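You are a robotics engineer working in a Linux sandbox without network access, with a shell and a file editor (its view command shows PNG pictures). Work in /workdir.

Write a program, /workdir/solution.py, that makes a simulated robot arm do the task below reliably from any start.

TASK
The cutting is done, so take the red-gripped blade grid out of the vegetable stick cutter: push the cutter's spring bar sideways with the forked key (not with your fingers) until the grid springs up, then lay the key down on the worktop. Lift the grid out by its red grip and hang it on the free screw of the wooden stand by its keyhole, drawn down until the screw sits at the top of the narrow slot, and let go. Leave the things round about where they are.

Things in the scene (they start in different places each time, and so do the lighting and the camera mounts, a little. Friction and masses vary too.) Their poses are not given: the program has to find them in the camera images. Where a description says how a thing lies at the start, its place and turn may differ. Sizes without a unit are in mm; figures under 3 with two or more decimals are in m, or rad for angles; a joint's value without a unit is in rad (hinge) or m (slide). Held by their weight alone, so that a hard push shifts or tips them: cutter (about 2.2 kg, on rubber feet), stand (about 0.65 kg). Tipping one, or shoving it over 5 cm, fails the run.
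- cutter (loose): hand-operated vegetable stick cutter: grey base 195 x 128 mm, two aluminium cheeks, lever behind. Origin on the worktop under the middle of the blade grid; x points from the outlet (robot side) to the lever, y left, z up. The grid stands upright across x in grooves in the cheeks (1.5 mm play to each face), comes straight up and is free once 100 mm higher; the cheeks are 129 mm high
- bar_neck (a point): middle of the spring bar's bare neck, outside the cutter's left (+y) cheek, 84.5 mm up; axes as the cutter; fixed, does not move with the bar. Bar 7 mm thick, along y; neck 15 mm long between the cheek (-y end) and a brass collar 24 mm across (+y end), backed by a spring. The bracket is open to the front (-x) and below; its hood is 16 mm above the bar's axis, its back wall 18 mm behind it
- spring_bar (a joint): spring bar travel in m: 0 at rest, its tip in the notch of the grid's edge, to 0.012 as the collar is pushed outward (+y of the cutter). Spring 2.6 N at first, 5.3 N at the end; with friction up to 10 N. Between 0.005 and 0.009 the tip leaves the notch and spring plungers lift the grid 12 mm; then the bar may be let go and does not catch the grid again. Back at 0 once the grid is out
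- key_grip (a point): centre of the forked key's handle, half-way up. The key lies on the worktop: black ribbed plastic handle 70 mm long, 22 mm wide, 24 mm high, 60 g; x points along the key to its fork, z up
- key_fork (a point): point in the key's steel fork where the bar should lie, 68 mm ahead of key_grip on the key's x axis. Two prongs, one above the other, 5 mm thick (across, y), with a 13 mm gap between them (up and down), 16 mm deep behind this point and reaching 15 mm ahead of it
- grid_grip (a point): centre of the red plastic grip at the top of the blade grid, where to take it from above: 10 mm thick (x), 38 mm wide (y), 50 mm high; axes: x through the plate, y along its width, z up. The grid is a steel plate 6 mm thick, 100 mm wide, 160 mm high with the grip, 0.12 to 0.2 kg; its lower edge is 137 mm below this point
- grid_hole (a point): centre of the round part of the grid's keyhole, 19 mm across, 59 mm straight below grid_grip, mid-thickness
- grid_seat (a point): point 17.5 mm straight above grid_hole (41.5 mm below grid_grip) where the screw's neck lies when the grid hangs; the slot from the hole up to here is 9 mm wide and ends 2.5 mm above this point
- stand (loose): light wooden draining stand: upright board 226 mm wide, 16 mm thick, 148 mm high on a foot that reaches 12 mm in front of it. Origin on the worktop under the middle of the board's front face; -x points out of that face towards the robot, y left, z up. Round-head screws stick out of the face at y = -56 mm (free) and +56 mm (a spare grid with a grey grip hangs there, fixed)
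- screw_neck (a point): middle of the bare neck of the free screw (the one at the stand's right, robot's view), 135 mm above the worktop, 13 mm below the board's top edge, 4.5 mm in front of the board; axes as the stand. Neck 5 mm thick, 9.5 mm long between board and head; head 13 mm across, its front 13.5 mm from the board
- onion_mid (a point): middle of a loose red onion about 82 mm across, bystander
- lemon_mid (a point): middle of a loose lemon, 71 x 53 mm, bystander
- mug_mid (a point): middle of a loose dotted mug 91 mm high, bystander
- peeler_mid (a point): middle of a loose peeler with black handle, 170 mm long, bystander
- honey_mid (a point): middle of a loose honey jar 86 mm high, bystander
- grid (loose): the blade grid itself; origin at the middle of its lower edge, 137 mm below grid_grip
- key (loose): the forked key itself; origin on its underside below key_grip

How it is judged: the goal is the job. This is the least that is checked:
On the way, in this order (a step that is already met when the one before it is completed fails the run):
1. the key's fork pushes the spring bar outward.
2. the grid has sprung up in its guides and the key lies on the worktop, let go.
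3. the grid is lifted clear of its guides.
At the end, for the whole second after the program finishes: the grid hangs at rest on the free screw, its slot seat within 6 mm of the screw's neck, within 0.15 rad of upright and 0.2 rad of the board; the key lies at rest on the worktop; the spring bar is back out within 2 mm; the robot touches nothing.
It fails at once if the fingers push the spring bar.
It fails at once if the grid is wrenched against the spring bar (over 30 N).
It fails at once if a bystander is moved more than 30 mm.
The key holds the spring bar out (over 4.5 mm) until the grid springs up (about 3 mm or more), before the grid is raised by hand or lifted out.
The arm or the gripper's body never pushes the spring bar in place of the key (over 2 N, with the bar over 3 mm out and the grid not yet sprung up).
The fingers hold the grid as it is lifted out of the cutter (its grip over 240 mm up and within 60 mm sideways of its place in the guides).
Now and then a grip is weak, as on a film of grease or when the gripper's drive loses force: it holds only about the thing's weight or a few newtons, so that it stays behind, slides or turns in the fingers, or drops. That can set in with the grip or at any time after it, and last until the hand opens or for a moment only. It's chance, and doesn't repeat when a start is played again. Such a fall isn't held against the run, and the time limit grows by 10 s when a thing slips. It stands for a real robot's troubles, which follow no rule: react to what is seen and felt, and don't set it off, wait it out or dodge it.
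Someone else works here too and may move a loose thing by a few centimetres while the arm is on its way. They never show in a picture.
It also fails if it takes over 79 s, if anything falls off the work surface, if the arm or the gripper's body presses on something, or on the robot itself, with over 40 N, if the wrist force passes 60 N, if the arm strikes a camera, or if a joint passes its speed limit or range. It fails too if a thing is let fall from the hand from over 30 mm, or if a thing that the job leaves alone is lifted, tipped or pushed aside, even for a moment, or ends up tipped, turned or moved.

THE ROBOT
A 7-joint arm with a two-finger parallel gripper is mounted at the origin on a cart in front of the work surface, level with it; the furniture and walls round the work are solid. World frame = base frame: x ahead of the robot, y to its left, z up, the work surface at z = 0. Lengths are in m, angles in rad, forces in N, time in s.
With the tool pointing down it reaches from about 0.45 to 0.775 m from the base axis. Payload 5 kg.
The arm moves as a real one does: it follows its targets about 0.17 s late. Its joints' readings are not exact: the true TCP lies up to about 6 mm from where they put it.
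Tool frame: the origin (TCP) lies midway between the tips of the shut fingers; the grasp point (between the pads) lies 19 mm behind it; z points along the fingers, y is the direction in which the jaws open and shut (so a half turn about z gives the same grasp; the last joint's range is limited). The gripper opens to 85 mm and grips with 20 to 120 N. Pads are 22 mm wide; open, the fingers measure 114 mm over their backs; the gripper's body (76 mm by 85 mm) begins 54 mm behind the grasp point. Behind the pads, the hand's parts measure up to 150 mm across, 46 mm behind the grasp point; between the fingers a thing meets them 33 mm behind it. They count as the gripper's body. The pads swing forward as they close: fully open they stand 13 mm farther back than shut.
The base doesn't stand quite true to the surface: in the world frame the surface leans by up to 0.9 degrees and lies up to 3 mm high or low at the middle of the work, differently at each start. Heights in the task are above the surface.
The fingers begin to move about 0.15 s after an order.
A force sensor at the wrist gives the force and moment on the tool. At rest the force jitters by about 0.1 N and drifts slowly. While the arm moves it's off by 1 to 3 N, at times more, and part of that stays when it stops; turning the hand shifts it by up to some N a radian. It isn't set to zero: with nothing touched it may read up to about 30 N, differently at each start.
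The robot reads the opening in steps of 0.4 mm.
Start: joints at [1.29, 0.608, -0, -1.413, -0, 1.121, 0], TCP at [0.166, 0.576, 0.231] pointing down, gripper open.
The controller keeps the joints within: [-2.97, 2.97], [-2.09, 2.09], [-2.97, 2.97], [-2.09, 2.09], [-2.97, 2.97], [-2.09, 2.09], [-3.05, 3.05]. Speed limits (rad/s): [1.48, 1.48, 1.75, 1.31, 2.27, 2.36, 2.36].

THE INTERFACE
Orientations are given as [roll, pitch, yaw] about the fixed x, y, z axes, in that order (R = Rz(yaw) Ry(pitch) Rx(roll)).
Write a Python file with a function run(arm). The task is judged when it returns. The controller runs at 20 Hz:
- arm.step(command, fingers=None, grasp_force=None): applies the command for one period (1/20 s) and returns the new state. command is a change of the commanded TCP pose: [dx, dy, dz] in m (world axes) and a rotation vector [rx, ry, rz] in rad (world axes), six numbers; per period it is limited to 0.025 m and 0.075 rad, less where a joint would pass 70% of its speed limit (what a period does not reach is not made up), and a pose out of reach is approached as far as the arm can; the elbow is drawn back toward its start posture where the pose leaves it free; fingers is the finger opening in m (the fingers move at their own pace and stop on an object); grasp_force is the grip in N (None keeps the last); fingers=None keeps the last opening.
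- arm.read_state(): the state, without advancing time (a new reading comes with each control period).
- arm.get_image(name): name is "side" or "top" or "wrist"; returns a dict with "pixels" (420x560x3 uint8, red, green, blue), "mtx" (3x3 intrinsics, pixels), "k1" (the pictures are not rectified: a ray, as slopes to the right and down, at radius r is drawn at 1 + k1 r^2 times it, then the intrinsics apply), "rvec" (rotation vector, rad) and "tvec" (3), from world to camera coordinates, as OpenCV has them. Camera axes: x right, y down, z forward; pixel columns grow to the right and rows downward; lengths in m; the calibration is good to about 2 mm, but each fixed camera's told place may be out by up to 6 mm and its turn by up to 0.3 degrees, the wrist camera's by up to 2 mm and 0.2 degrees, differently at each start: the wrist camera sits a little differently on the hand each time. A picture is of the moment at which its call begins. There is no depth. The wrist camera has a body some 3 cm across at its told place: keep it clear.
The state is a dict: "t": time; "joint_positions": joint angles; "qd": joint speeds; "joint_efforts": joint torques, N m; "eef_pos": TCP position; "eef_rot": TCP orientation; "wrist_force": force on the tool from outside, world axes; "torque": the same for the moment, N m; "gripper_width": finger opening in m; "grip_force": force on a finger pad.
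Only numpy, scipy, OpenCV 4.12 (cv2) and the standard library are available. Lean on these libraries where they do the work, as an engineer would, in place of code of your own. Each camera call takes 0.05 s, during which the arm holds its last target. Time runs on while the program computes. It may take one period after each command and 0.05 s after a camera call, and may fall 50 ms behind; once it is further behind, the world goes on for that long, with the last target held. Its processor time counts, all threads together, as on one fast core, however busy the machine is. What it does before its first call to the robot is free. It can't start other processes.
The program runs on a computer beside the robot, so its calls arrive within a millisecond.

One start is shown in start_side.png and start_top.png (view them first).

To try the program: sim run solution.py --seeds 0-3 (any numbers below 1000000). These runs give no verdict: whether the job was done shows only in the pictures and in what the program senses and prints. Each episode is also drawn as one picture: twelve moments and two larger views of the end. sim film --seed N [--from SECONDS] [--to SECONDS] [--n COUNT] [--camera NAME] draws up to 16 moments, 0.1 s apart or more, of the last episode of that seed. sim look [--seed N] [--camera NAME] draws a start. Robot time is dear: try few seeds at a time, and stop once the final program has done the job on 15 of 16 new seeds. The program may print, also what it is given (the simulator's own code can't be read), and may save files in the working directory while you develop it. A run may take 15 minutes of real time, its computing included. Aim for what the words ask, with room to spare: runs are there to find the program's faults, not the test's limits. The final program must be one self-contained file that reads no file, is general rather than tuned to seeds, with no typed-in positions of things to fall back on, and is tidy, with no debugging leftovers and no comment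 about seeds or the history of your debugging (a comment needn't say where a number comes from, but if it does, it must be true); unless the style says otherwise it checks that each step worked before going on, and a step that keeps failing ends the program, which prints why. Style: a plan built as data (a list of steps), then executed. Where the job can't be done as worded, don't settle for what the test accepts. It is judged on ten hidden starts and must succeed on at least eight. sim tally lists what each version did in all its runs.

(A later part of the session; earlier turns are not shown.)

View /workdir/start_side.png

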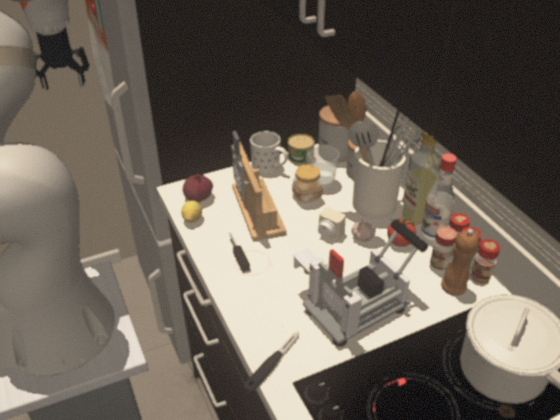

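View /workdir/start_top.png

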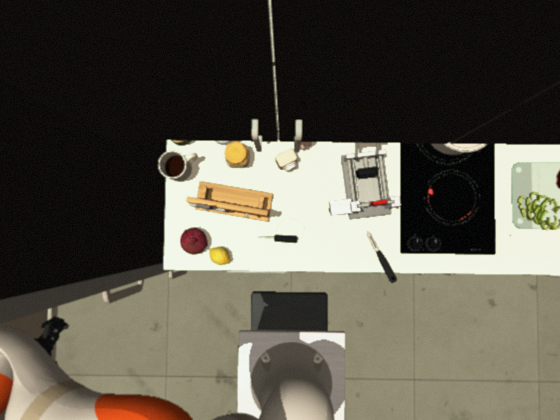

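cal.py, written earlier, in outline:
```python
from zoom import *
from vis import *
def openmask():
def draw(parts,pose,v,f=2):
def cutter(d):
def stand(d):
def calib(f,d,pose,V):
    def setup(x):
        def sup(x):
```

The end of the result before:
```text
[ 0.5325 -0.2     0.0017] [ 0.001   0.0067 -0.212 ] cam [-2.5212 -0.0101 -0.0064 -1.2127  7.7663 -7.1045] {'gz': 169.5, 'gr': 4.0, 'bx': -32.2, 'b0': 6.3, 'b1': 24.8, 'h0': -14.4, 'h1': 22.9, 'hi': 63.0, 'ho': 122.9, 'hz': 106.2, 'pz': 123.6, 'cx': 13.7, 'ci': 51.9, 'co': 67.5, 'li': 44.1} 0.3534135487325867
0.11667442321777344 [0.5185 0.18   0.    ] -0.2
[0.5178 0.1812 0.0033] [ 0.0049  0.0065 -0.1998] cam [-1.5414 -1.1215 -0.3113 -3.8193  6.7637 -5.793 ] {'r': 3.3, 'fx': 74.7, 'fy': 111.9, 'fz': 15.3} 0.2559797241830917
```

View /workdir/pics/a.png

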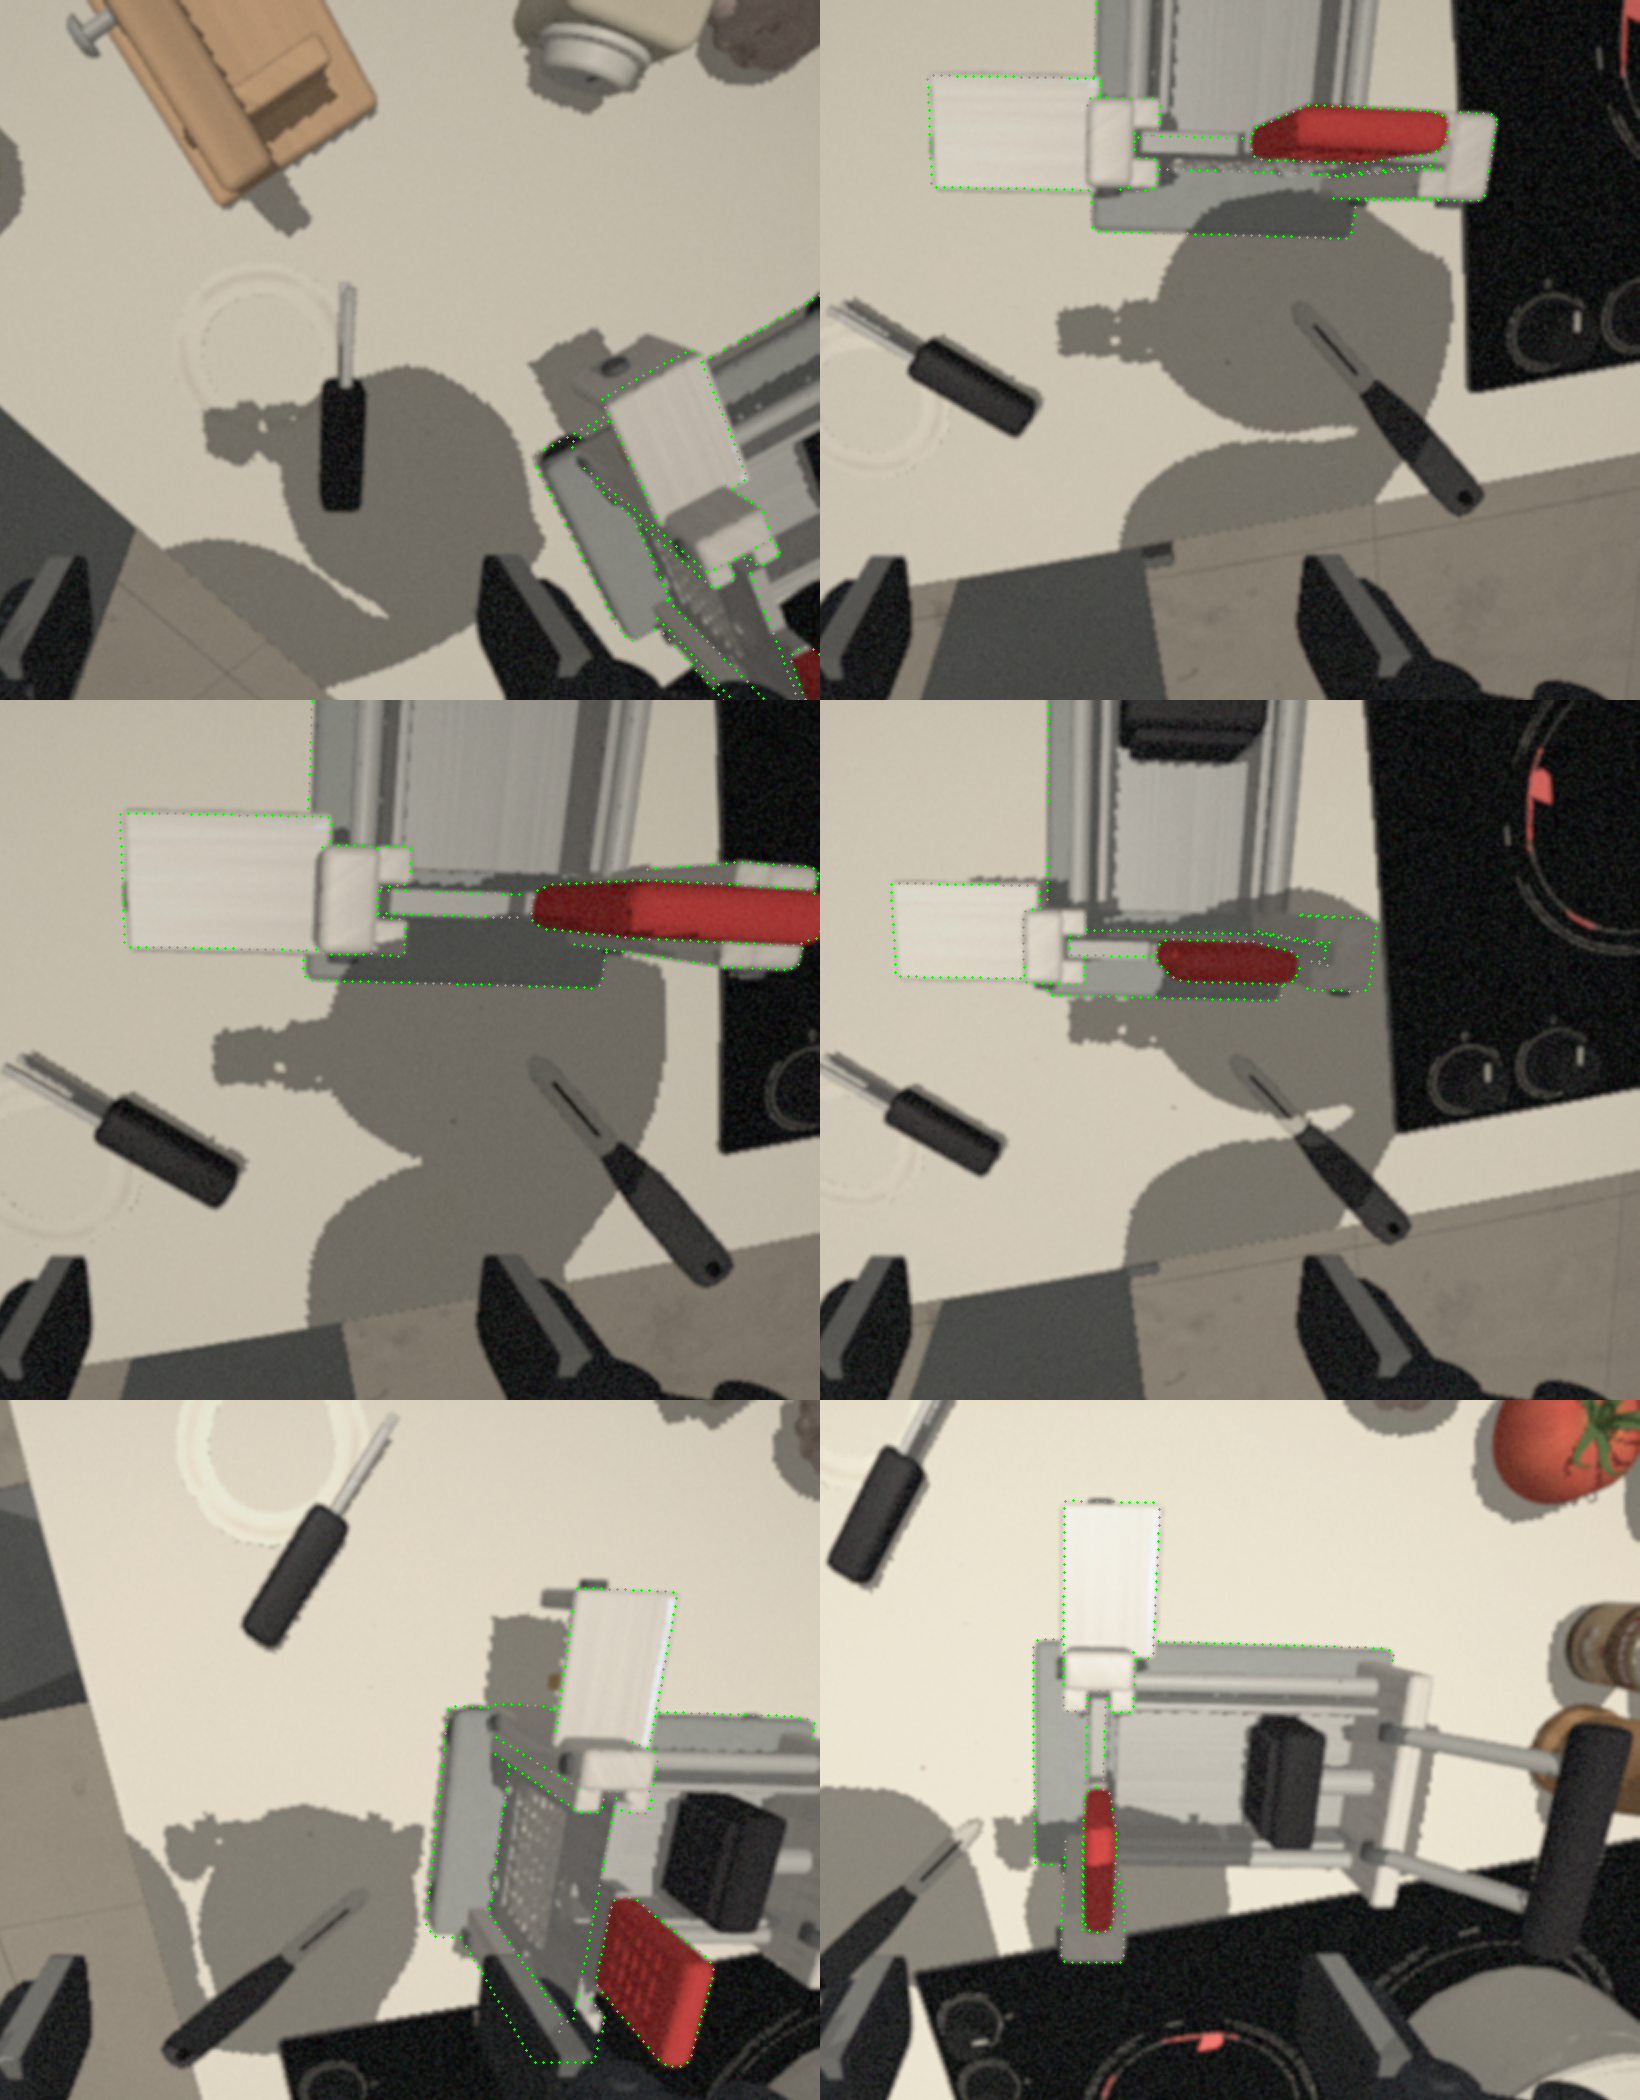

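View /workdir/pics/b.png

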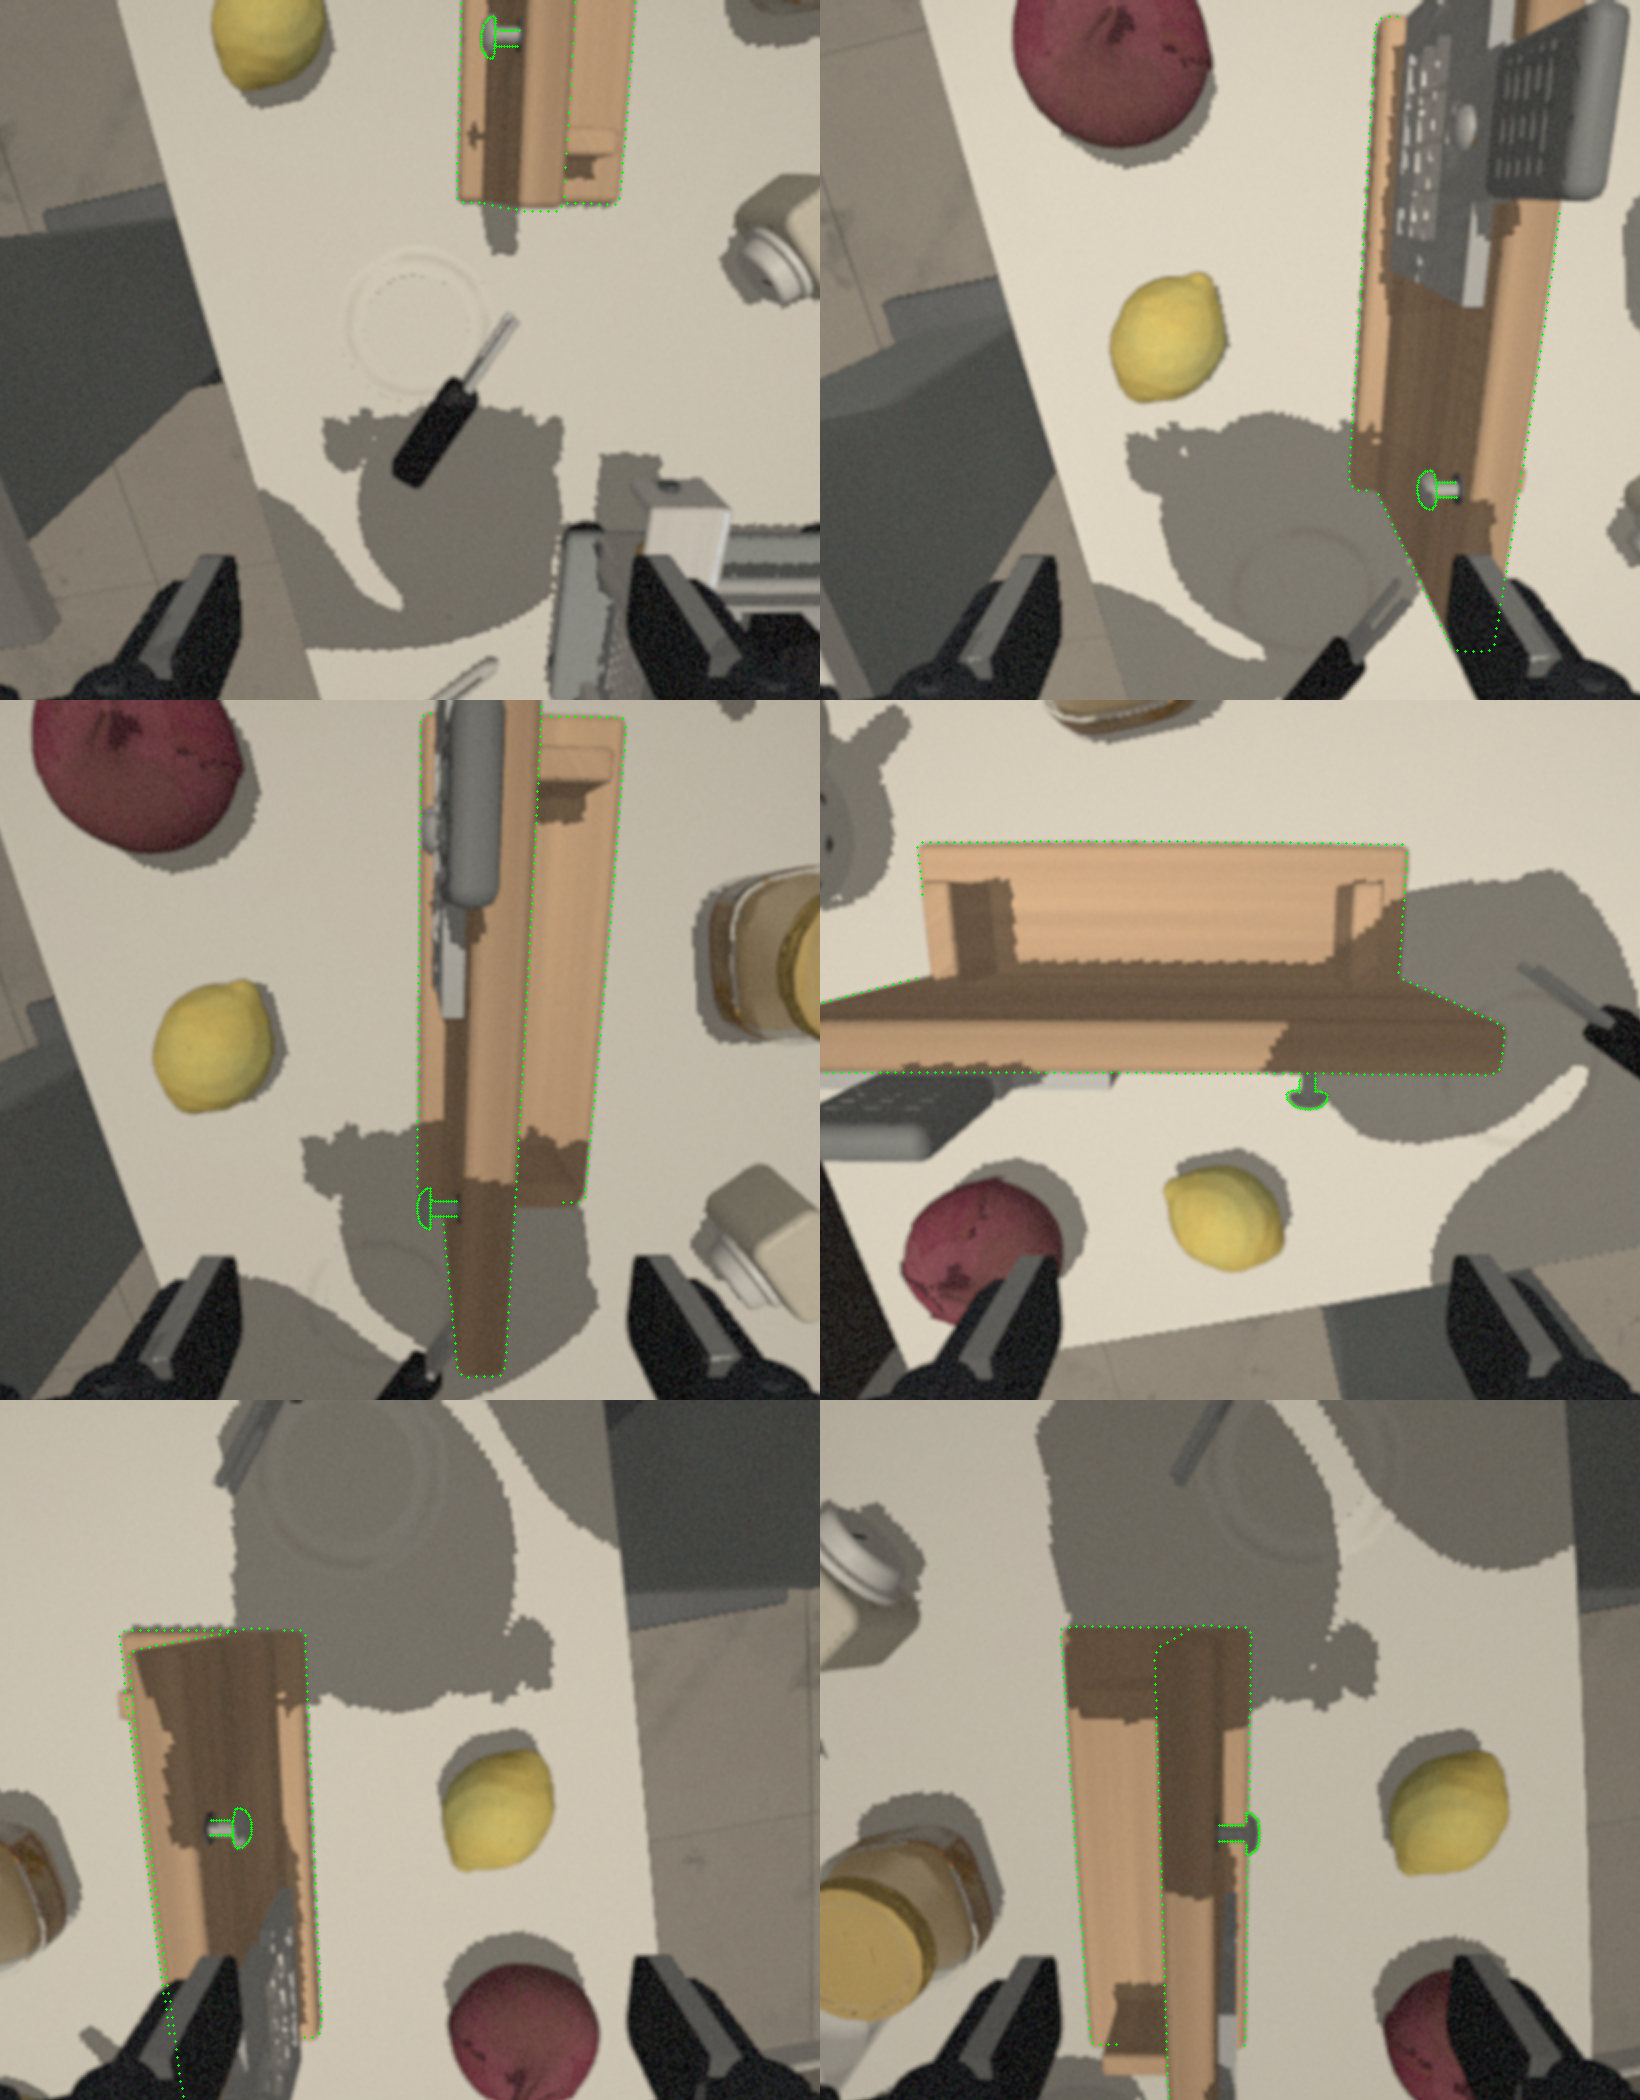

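```bash
cd /workdir; mkdir -p tops; for s in $(seq 1 30); do f=$(sim look --seed $s --camera top | awk '{print $2}'); cp $f tops/$s.png; done
cat > models.txt <<'E'

def raised(parts, height):
    return [part(p.colour, p.cloud / MM + [0, 0, height / MM]) for p in parts]


# Each thing in its own frame. Parts without a colour only hide what lies behind them.
KEY = [box("black", (-35, 35), (-11, 11), (0, 24), 3.5),
       box("metal", (35, 83), (-2.5, 2.5), (1.5, 22.5), 0.5)]
GRID = [box("red", (-5, 5), (-19, 19), (112, 162), 4),
        box("metal", (-3, 3), (-50, 50), (0, 92), 0.3)]
CUTTER = [box("metal", (-14.4, 23), (63, 123), (100.5, 106)),       # hood
          box("metal", (-32, 163), (-64, 64), (6, 25), 3),          # base
          box(None, (14, 160), (-54, 54), (20, 75))]                # rails and pusher
for s in (-1, 1):                                                   # cheeks with their grooves
    CUTTER += [box("metal", (-13.8, 13.8), (s * 52, s * 67), (20, 129), 2),
               box("metal", (4.5, 13.8), (s * 44, s * 52), (20, 129)),
               box("metal", (-13.8, -4.5), (s * 44, s * 52), (20, 129))]
STAND = [box("wood", (0, 16), (-113, 113), (5, 148), 3.3),          # board
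         box("wood", (-12, 74.7), (-112.5, 112.5), (0, 15), 2),     # foot
         turned("screw", -56, 135, [(-9.5, 6.5), (-11, 6.2), (-12.7, 4.5), (-13.5, 2)]),
         turned("screw", -56, 135, [(0, 2.5), (-9.5, 2.5)]),
         box(None, (-8, 0), (5, 107), (38, 152)),                   # spare grid
         box(None, (-10, 1), (36, 76), (150, 203)),
         box(None, (16, 62), (-100, -80), (10, 60)),                # braces
         box(None, (16, 62), (80, 100), (10, 60))]

GRID_LOCKED = 32 * MM       # height of the grid's lower edge in the cutter
GRID_SPRUNG = 44 * MM
E
python3 - <<'E'
s=open('vis.py').read().replace('#MODELS\n',open('models.txt').read())
s+='''

def find_on_worktop(parts, view, yaws, area=((0.34, 0.66), (-0.30, 0.36))):
    """Searches the area, wherever the top of the thing's first part would show its colour."""
    step = 5 * MM
    anchor = np.r_[0, 0, parts[0].hi[2] - 4 * MM]
    places = np.array([(x, y, 0) for x in np.arange(*area[0], step) for y in np.arange(*area[1], step)])
    coloured = cv2.dilate(has_colour(view.rgb, parts[0].colour) * view.usable, np.ones((3, 3)))
    places = places[sample(coloured, view.project(places + anchor)[:, None])[:, 0] > 0.5]
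    if len(places) == 0:
        return None
    return search_near(parts, view, search(parts, view, places, yaws, step), 10 * MM, 0.1)
'''
open('vis.py','w').write(s)
E
cat > t1.py <<'E'
from cal import *
import time
im=load('p1')['starttop'];o=[]
for s in range(1,31):
    im['pixels']=cv2.imread('tops/%d.png'%s)[...,::-1];v=View(im);t=time.time()
    C=raised(GRID,GRID_LOCKED)+CUTTER
    k=find_on_worktop(KEY,v,steps(np.pi,.13));c=find_on_worktop(C,v,steps(.7,.05));st=find_on_worktop(STAND,v,steps(.7,.05))
    cam=st.inv()(k([.081,0,.148]))
    print(s,*['%s %.2f'%(p.p[:2],p.yaw) for p in(k,c,st)],'%.2f'%(time.time()-t),cam[:2])
    a=cv2.resize(im['pixels'],None,fx=1.5,fy=1.5)
    for P,p in((KEY,k),(C,c),(STAND,st)):
        for q in v.project(p(outline(P,p,v,2)[0])): a[int(q[1]*1.5+.75),int(q[0]*1.5+.75)]=(0,0,255)
    o.append(a[190:440,240:620])
grid(o,5)
E
python3 t1.py
```

View /workdir/pics/a.png

```text
1 [ 0.3915 -0.242 ] 0.30 [ 0.5935 -0.175 ] 0.22 [0.5615 0.1035] 0.03 0.68 [-0.1023 -0.3185]
2 [ 0.375 -0.255] 0.52 [ 0.5915 -0.1885] -0.19 [0.5665 0.1635] -0.13 0.64 [-0.0711 -0.3908]
3 [ 0.3885 -0.283 ] 0.48 [ 0.5585 -0.155 ] 0.04 [0.5515 0.1315] 0.03 0.68 [-0.1026 -0.3739]
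4 [ 0.4085 -0.3   ] -1.79 [ 0.525  -0.1085] -0.13 [0.5335 0.186 ] 0.05 0.45 [-0.1709 -0.5572]
5 [ 0.425 -0.316] -1.76 [ 0.5765 -0.128 ] -0.04 [ 0.578 -0.115] -0.31 0.40 [-0.0745 -0.3185]
Traceback (most recent call last):
  File "/workdir/t1.py", line 8, in <module>
    cam=st.inv()(k([.081,0,.148]))
                 ~^^^^^^^^^^^^^^^
TypeError: 'NoneType' object is not callable
```

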